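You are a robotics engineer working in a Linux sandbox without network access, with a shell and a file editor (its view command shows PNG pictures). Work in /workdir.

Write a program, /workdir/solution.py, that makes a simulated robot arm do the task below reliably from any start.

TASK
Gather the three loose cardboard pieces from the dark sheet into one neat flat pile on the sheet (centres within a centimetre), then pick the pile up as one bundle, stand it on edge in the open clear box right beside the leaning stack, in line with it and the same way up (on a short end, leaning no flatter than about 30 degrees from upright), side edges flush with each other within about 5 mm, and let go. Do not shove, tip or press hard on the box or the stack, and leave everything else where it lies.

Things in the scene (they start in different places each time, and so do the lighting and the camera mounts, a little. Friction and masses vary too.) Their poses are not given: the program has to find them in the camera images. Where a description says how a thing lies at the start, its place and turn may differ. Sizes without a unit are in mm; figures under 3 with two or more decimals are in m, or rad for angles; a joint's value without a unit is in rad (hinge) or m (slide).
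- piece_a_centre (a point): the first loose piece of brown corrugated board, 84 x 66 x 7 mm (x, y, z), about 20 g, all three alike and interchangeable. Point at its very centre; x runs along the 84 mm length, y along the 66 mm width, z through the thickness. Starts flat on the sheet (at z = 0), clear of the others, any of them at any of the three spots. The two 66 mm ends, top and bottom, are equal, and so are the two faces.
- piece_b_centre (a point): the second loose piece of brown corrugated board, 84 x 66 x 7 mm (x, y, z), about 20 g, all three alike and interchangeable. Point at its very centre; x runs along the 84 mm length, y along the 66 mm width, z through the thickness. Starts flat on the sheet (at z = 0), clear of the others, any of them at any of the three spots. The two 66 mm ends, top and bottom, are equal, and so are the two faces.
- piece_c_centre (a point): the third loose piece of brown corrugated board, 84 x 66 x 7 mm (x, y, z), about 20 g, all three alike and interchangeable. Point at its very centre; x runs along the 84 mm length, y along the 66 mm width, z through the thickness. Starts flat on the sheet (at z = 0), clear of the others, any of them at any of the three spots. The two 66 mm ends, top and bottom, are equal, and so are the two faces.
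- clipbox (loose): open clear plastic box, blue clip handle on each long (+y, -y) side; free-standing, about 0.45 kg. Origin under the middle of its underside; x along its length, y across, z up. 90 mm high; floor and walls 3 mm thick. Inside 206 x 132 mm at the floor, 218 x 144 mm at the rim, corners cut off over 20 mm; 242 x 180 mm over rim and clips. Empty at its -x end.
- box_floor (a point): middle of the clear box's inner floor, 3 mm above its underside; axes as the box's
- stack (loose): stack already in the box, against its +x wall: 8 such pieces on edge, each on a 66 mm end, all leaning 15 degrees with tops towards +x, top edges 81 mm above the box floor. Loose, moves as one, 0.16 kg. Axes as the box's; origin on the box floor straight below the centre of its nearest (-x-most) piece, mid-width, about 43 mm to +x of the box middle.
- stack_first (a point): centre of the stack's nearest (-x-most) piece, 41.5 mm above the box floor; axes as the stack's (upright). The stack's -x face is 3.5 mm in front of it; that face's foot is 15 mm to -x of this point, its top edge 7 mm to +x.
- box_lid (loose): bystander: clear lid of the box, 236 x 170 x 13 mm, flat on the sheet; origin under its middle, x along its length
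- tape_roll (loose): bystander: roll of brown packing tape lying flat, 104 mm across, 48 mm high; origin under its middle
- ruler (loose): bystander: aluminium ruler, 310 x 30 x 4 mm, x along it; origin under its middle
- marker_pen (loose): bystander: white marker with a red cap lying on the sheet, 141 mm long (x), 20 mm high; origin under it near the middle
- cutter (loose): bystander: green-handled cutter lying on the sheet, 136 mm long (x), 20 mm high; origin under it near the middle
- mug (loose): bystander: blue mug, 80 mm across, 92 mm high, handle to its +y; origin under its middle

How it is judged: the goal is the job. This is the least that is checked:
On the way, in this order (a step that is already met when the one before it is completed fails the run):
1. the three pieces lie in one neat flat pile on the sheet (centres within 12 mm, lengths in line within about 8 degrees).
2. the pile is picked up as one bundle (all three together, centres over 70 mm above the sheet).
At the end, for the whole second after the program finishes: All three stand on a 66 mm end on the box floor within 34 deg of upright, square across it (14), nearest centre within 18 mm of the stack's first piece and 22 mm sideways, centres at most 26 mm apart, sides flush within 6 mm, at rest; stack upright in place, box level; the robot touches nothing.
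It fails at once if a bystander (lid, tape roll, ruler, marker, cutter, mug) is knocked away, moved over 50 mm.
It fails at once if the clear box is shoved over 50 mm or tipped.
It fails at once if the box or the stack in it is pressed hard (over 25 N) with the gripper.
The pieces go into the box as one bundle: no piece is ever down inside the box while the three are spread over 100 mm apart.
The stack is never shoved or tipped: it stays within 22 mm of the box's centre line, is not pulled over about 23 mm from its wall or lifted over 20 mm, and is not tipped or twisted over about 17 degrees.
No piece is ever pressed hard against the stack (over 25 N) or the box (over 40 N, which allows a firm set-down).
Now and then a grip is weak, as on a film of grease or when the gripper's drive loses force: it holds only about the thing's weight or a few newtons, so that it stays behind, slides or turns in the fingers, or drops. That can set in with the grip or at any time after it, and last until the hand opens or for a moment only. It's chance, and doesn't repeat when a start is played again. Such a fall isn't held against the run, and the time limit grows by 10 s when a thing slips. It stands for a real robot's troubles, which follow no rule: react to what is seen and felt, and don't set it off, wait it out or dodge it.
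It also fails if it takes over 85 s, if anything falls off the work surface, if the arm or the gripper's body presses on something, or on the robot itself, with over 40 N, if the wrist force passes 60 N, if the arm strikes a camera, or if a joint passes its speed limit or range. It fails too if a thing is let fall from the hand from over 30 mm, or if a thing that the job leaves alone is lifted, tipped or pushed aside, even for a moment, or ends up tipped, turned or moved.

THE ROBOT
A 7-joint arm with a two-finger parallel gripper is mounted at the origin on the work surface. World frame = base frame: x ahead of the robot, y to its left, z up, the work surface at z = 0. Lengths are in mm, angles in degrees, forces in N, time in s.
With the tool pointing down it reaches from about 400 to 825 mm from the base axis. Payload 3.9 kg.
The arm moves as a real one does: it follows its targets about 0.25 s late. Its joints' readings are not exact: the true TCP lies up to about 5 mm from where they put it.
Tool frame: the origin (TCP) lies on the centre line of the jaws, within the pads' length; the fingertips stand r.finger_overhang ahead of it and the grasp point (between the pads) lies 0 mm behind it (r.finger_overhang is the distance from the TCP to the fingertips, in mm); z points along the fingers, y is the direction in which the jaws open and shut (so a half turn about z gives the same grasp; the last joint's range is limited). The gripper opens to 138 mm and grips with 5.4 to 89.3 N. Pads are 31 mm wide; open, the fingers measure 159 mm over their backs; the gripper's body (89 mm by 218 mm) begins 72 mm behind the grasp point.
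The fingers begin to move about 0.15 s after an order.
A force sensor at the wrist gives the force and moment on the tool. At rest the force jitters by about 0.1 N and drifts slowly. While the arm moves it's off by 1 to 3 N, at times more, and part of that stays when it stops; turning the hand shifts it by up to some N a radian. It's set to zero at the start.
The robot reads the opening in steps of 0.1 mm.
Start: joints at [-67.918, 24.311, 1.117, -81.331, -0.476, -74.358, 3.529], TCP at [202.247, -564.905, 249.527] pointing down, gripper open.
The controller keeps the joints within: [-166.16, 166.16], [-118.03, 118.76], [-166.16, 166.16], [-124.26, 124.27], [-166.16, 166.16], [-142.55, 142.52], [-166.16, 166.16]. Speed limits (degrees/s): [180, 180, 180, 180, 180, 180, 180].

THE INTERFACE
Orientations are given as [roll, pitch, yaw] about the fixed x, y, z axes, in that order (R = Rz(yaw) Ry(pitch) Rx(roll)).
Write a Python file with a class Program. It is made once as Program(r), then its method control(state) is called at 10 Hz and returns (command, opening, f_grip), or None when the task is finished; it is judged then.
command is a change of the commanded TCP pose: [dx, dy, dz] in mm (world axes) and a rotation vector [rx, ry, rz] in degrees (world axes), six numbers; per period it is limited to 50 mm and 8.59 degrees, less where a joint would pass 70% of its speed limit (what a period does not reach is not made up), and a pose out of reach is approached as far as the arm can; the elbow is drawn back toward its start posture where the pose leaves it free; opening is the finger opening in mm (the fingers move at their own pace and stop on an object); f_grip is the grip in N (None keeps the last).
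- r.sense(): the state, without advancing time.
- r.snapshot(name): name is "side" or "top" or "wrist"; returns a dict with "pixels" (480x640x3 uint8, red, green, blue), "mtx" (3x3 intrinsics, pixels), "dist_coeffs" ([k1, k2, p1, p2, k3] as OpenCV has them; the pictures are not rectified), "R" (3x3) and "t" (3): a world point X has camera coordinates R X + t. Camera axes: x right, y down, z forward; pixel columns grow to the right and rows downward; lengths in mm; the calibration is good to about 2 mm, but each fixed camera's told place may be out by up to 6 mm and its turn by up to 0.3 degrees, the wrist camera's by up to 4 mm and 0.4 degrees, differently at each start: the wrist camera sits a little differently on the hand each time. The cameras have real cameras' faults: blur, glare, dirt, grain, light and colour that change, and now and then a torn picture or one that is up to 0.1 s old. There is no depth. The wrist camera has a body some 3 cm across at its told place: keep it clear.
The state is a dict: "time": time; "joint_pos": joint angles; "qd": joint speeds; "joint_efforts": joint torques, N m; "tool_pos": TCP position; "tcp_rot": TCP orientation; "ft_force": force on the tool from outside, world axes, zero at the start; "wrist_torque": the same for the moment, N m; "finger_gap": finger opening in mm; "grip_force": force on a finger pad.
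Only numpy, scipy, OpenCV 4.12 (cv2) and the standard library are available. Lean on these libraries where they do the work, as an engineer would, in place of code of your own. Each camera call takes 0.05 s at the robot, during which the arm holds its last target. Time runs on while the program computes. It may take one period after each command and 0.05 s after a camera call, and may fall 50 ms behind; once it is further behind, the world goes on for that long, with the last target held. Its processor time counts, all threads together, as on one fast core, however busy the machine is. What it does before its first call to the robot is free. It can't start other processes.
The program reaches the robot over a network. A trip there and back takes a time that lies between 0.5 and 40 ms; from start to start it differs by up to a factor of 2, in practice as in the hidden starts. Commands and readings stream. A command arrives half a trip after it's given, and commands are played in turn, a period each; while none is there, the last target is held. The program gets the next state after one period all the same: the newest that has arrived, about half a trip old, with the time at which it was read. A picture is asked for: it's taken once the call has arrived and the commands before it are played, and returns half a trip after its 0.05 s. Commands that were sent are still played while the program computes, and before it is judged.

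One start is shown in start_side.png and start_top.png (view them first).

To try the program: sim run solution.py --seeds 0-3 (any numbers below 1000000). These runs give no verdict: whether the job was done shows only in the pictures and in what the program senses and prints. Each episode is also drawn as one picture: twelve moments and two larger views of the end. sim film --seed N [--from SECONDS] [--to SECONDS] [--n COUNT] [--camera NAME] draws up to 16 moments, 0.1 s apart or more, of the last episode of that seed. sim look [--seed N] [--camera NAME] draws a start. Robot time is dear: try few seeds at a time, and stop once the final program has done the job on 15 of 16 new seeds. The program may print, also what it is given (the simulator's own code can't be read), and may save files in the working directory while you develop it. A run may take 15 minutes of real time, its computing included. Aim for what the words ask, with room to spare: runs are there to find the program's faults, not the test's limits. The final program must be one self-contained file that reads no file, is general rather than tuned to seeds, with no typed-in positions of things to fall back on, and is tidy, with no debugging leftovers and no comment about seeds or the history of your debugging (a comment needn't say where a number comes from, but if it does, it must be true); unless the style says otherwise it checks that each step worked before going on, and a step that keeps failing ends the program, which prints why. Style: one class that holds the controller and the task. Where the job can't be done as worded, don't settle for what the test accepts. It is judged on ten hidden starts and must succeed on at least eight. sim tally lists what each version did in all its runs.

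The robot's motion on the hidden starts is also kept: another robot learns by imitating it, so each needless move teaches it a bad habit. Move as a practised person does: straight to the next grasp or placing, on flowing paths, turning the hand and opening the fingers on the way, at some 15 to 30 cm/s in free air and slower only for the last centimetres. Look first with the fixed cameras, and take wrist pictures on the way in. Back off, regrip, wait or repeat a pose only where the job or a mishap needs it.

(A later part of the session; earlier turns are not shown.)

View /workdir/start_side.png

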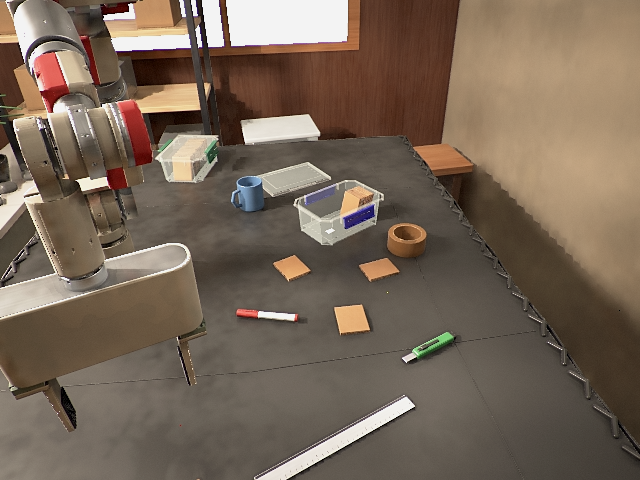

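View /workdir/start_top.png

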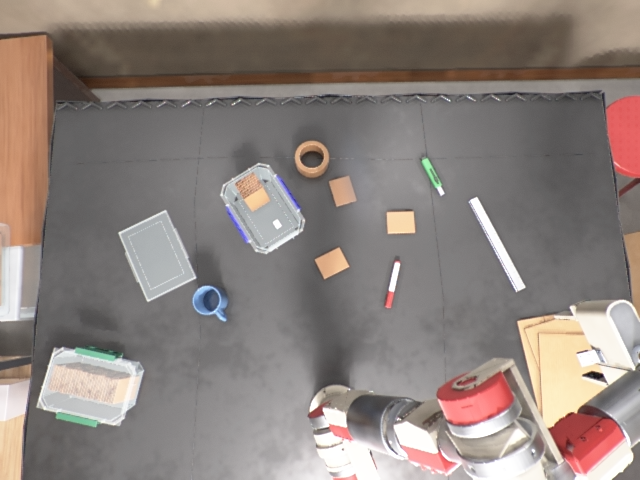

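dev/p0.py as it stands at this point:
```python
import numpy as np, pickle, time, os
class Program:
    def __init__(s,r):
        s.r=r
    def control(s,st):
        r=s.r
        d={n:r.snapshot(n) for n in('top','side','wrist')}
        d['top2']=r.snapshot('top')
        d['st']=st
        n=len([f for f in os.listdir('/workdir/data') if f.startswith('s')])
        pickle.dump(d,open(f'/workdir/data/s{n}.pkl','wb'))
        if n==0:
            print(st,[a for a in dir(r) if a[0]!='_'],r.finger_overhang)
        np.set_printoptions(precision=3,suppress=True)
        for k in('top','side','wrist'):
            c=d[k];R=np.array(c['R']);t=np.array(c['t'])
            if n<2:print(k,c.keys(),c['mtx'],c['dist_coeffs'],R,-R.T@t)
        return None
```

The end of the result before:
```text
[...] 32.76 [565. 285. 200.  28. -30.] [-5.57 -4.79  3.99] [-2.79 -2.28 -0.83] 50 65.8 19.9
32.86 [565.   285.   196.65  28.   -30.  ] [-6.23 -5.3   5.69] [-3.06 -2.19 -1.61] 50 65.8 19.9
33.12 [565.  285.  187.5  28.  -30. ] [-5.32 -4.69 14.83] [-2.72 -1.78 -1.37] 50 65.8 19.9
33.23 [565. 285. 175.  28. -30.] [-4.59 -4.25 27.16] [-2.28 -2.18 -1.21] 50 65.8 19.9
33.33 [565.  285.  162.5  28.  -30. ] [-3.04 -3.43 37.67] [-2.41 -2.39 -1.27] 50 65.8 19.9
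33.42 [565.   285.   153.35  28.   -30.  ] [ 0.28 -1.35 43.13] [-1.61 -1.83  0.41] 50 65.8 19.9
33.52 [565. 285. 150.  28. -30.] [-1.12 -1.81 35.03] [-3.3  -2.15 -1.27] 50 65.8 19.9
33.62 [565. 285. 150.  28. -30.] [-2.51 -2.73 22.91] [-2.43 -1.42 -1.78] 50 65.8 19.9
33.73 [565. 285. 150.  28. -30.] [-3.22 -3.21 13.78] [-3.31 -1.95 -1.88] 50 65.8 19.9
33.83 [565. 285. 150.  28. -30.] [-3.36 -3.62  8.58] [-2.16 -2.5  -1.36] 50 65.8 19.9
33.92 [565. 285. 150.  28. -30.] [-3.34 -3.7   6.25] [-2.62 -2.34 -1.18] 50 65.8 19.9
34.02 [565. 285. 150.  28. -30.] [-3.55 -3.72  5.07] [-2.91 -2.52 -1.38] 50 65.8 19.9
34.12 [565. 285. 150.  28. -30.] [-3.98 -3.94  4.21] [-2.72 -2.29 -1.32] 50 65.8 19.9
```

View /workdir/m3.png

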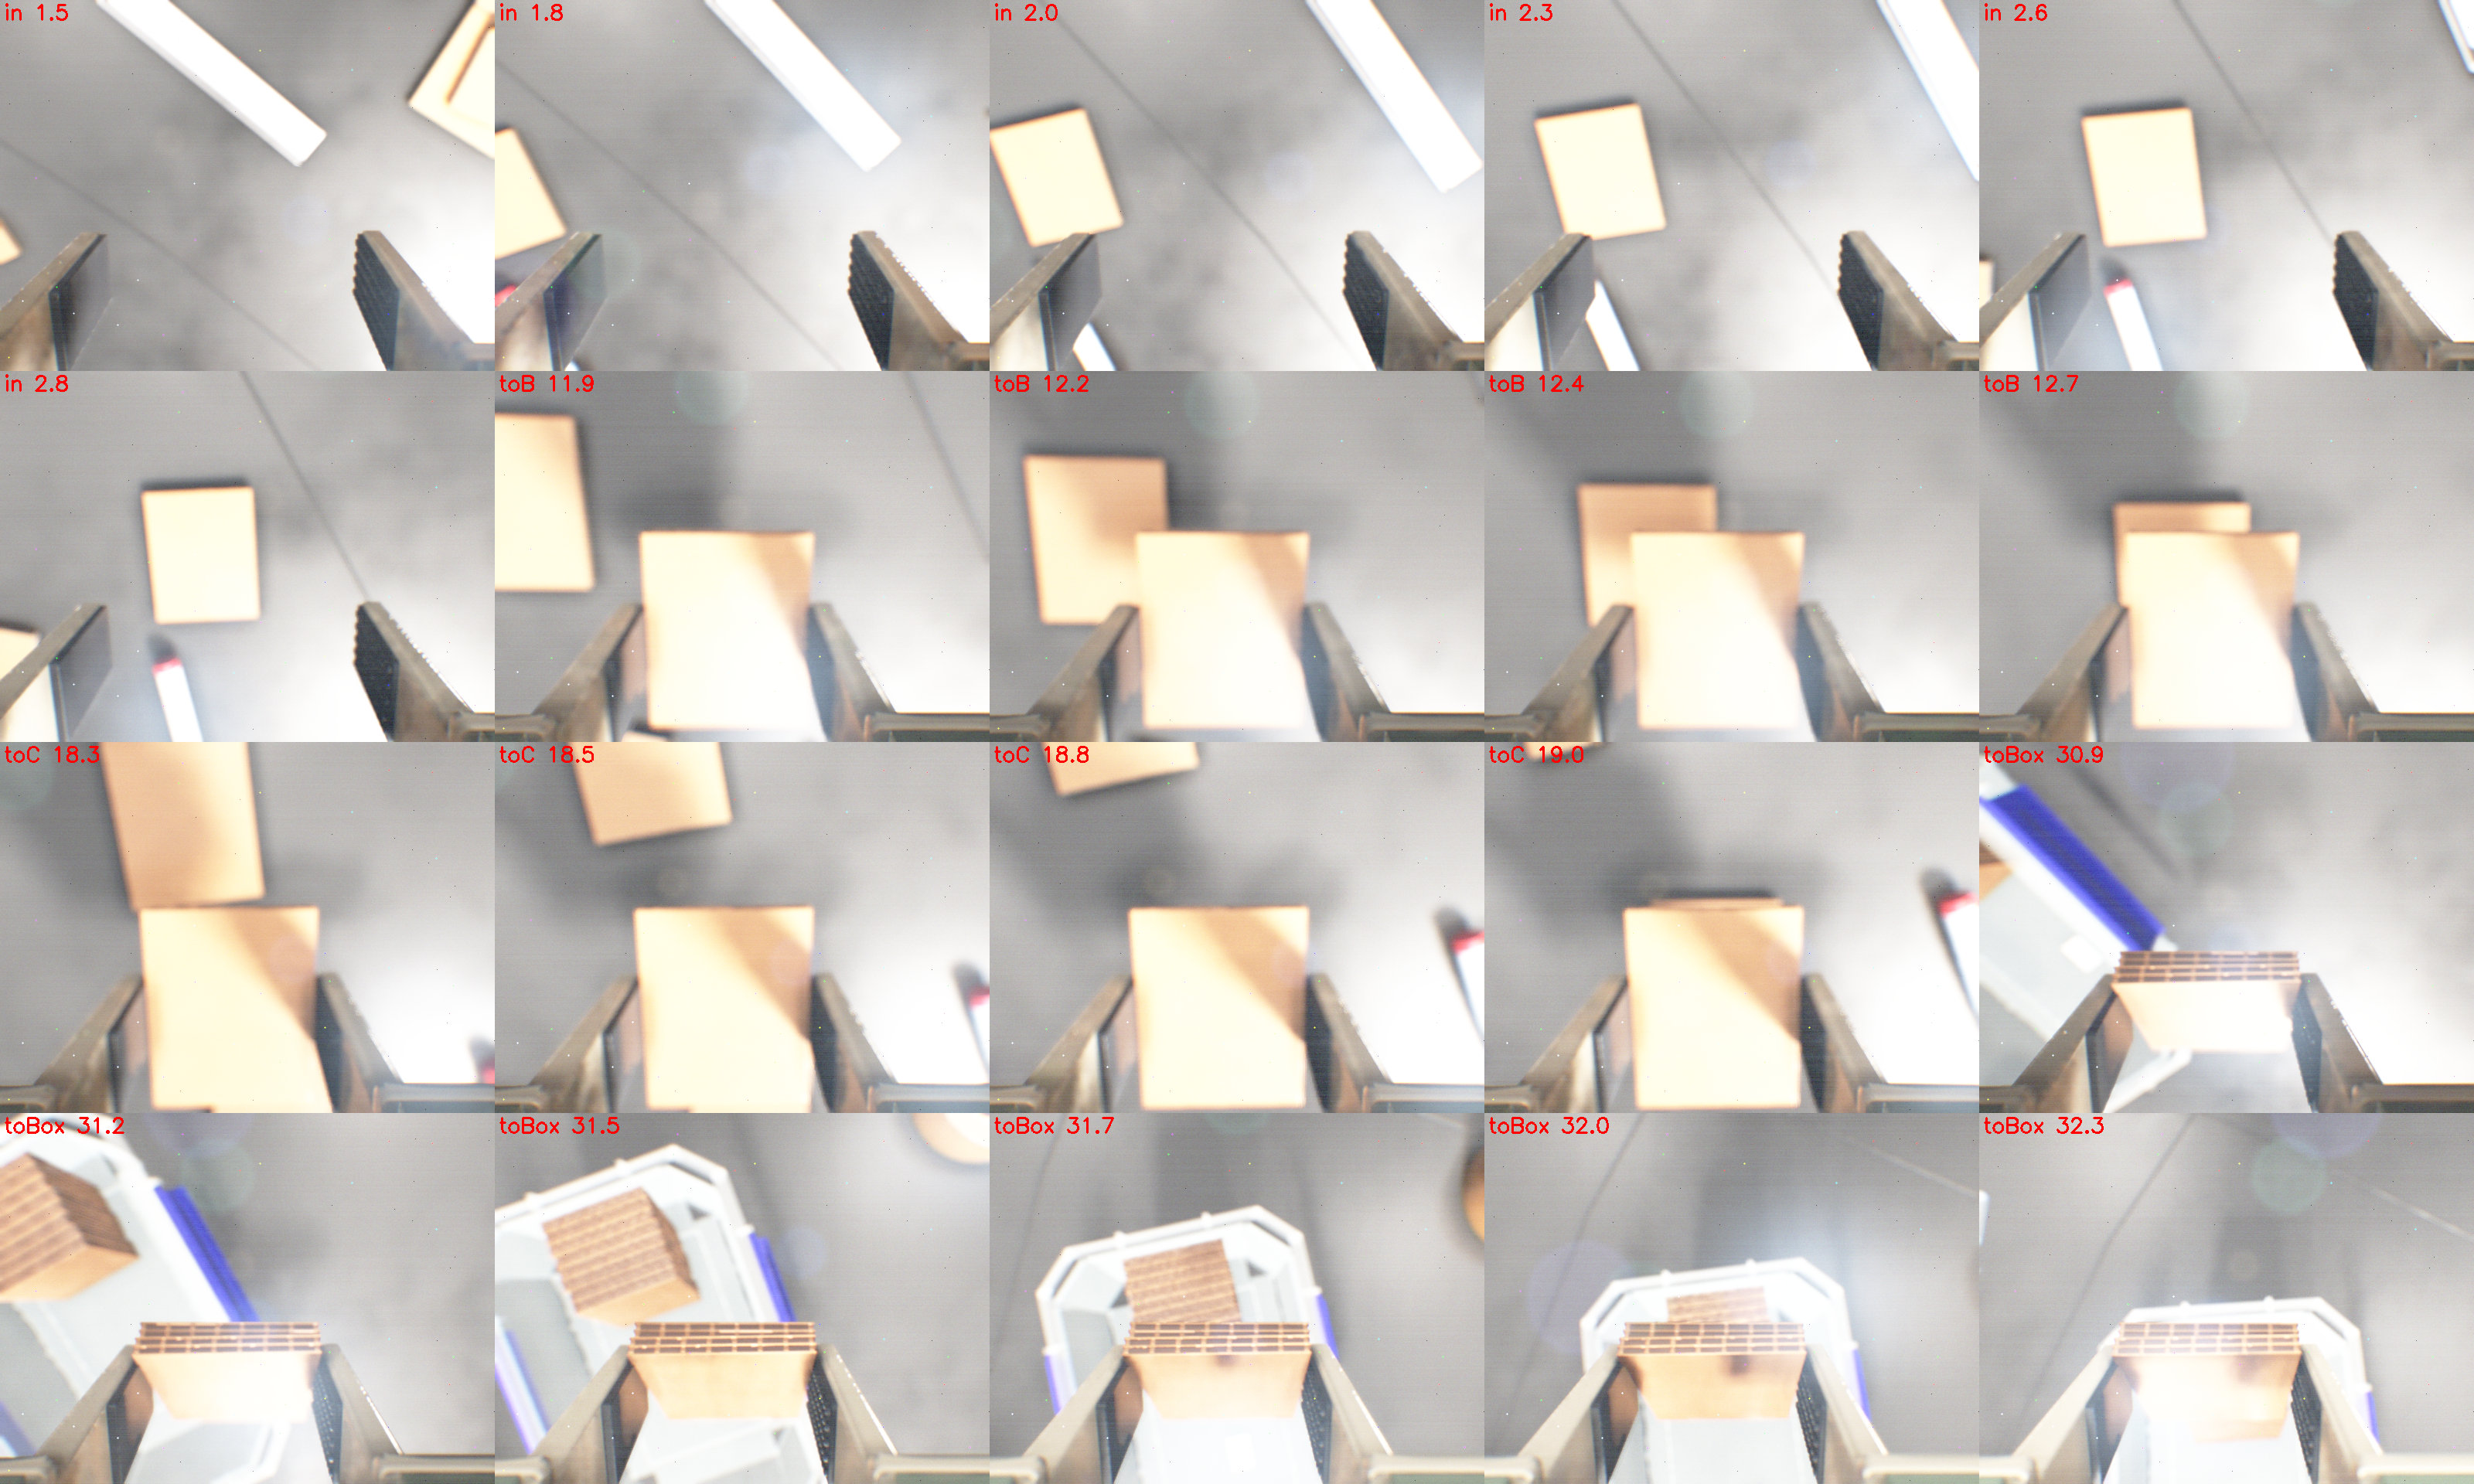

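```bash
cd /workdir; cat > dev/p0.py <<'E'
import numpy as np, pickle, zlib
class Program:
    def __init__(s,r): s.r=r
    def control(s,st):
        d={n:s.r.snapshot(n) for n in('top','side','wrist')}
        d['top2']=s.r.snapshot('top');d['st']=st
        n=zlib.crc32(d['top']['t'].tobytes())
        pickle.dump(d,open(f'/workdir/data/s_{n}.pkl','wb'));print(n,st['tool_pos'].round(1))
E
sim run dev/p0.py --seeds 8-31 | grep -A0 '\[' | tr '\n' ' '; python3 -c "
from dev.u import *
D=[pickle.load(open(f,'rb')) for f in sorted(glob.glob('data/s_*.pkl'))]
sheet([rect(d['top'],7,250,900,-480,560,2.5) for d in D],5,'m.png')
"
```

View /workdir/m.png

```text
    555483169 [ 206.2 -561.   245.7] --     3628602741 [ 206.2 -561.   245.7] --     1001906451 [ 206.2 -561.   245.7] --     1963704593 [ 206.2 -561.   245.7] --     1146373654 [ 206.2 -561.   245.7] --     2259051901 [ 206.2 -561.   245.7] --     1310064895 [ 206.2 -561.   245.7] --     123416257 [ 206.2 -561.   245.7] --     1568068959 [ 206.2 -561.   245.7] --     791057442 [ 206.2 -561.   245.7] --     629474642 [ 206.2 -561.   245.7] --     91692050 [ 206.2 -561.   245.7] --     391358668 [ 206.2 -561.   245.7] --     2311579947 [ 206.2 -561.   245.7] --     2788075375 [ 206.2 -561.   245.7] --     22974849 [ 206.2 -561.   245.7] --     1448658010 [ 206.2 -561.   245.7] --     3332599537 [ 206.2 -561.   245.7] --     1906488805 [ 206.2 -561.   245.7] --     515872586 [ 206.2 -561.   245.7] --     3896144528 [ 206.2 -561.   245.7] --     3089427624 [ 206.2 -561.   245.7] --     1317587459 [ 206.2 -561.   245.7] --     1841890934 [ 206.2 -561.   245.7]
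```

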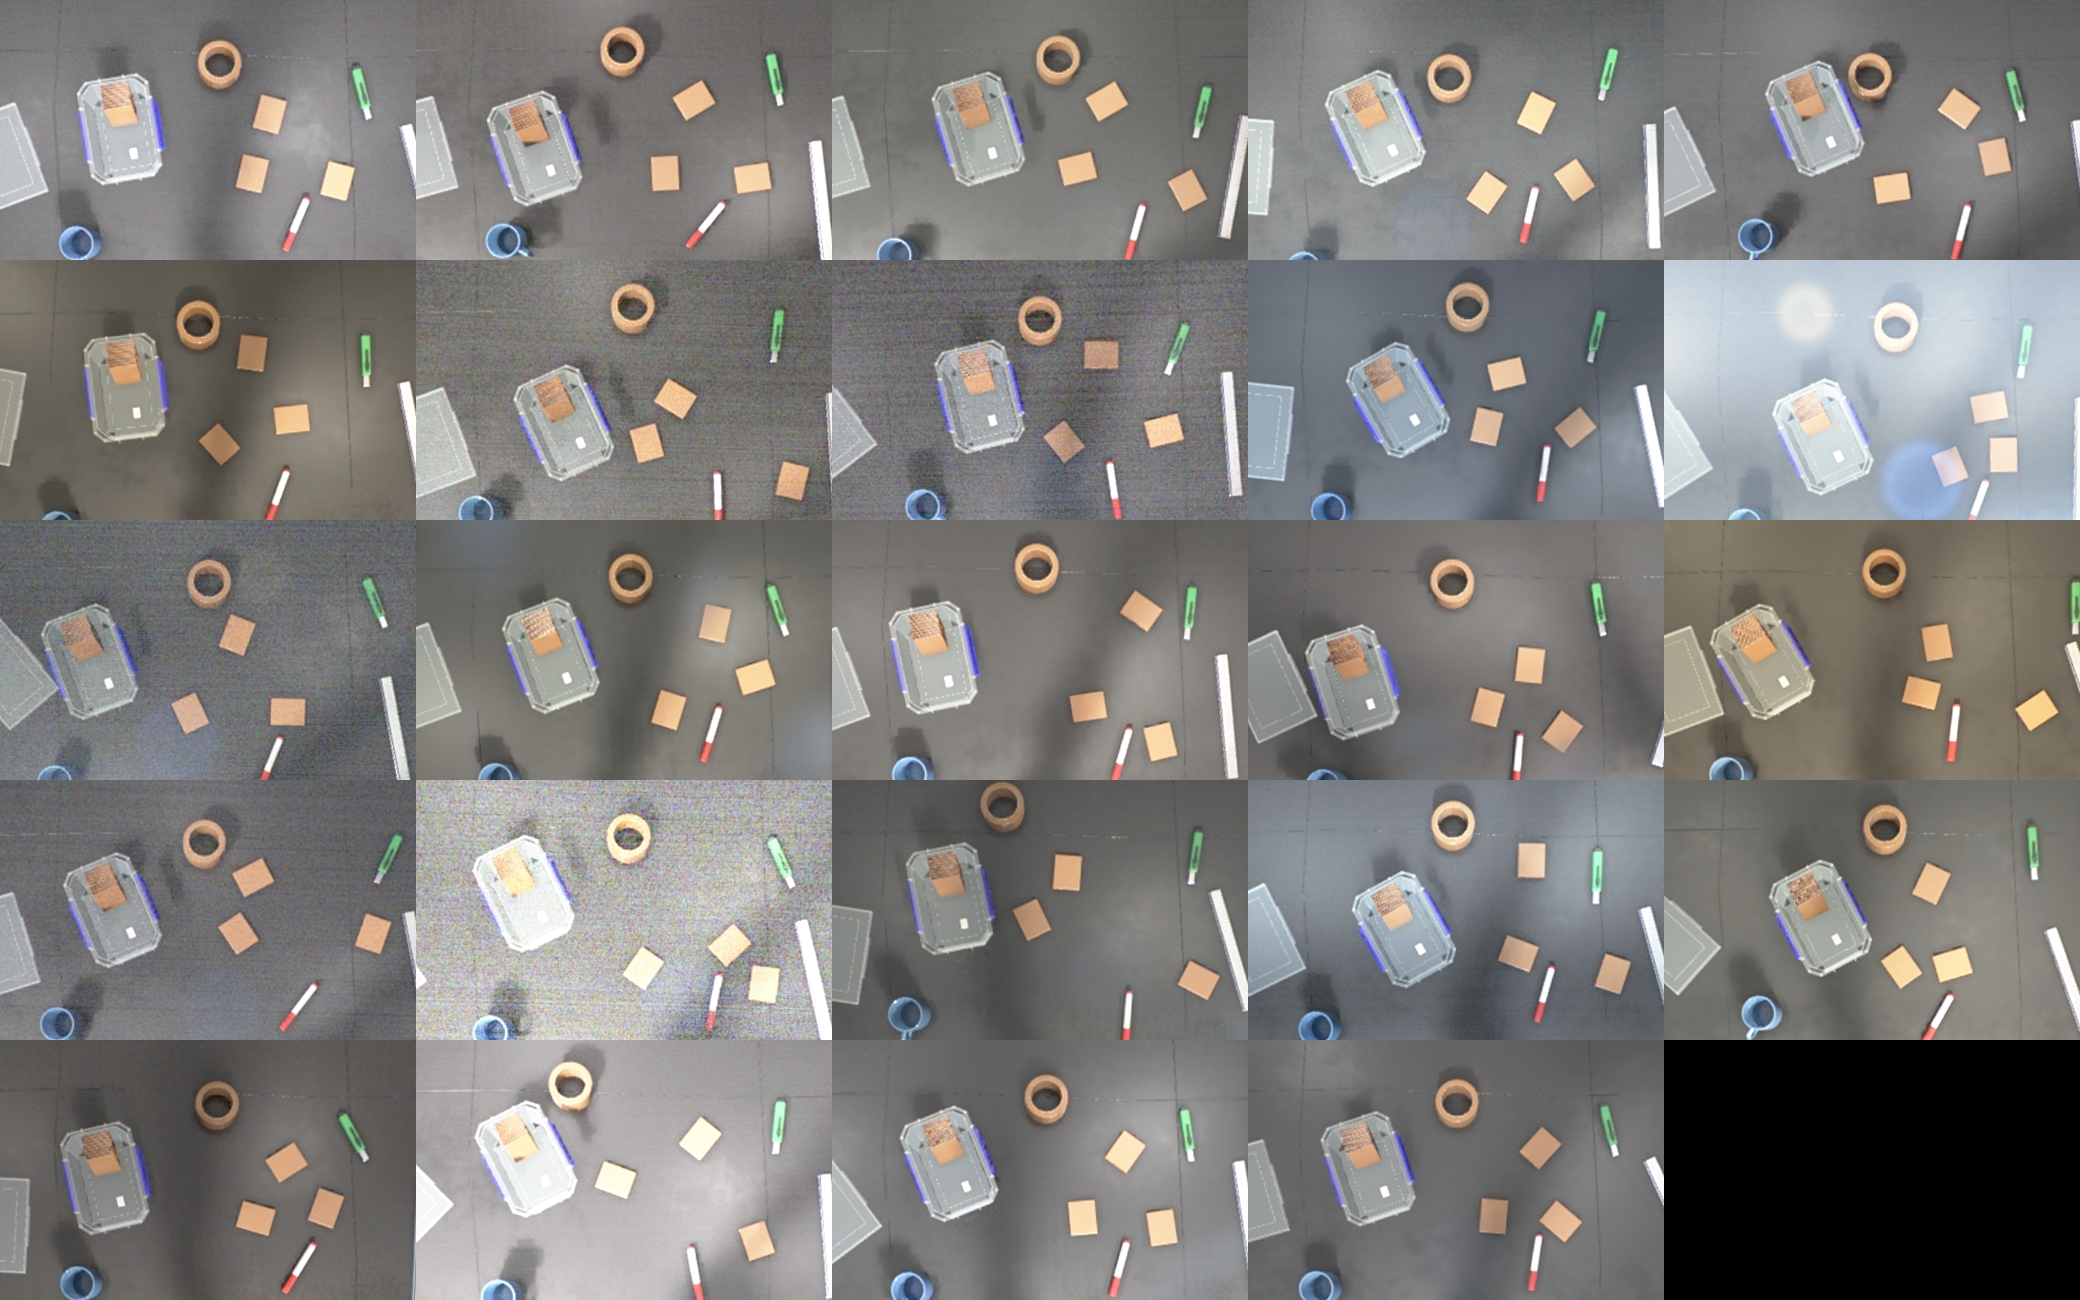

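```bash
cd /workdir; python3 -c "
from dev.u import *
D=[pickle.load(open(f'data/s{i}.pkl','rb')) for i in range(8)]
L,P=pickle.load(open('data/p1.pkl','rb'))
ims=[rect(D[i]['top'],90,380,740,100,460,.6) for i in (1,3,6)]
W=[c for c in P if c['tag']=='toBox']
ims+=[rect(c,90,380,740,100,460,.6) for c in W[1:4]]
sheet(ims,3,'m.png')
"
```

View /workdir/m.png

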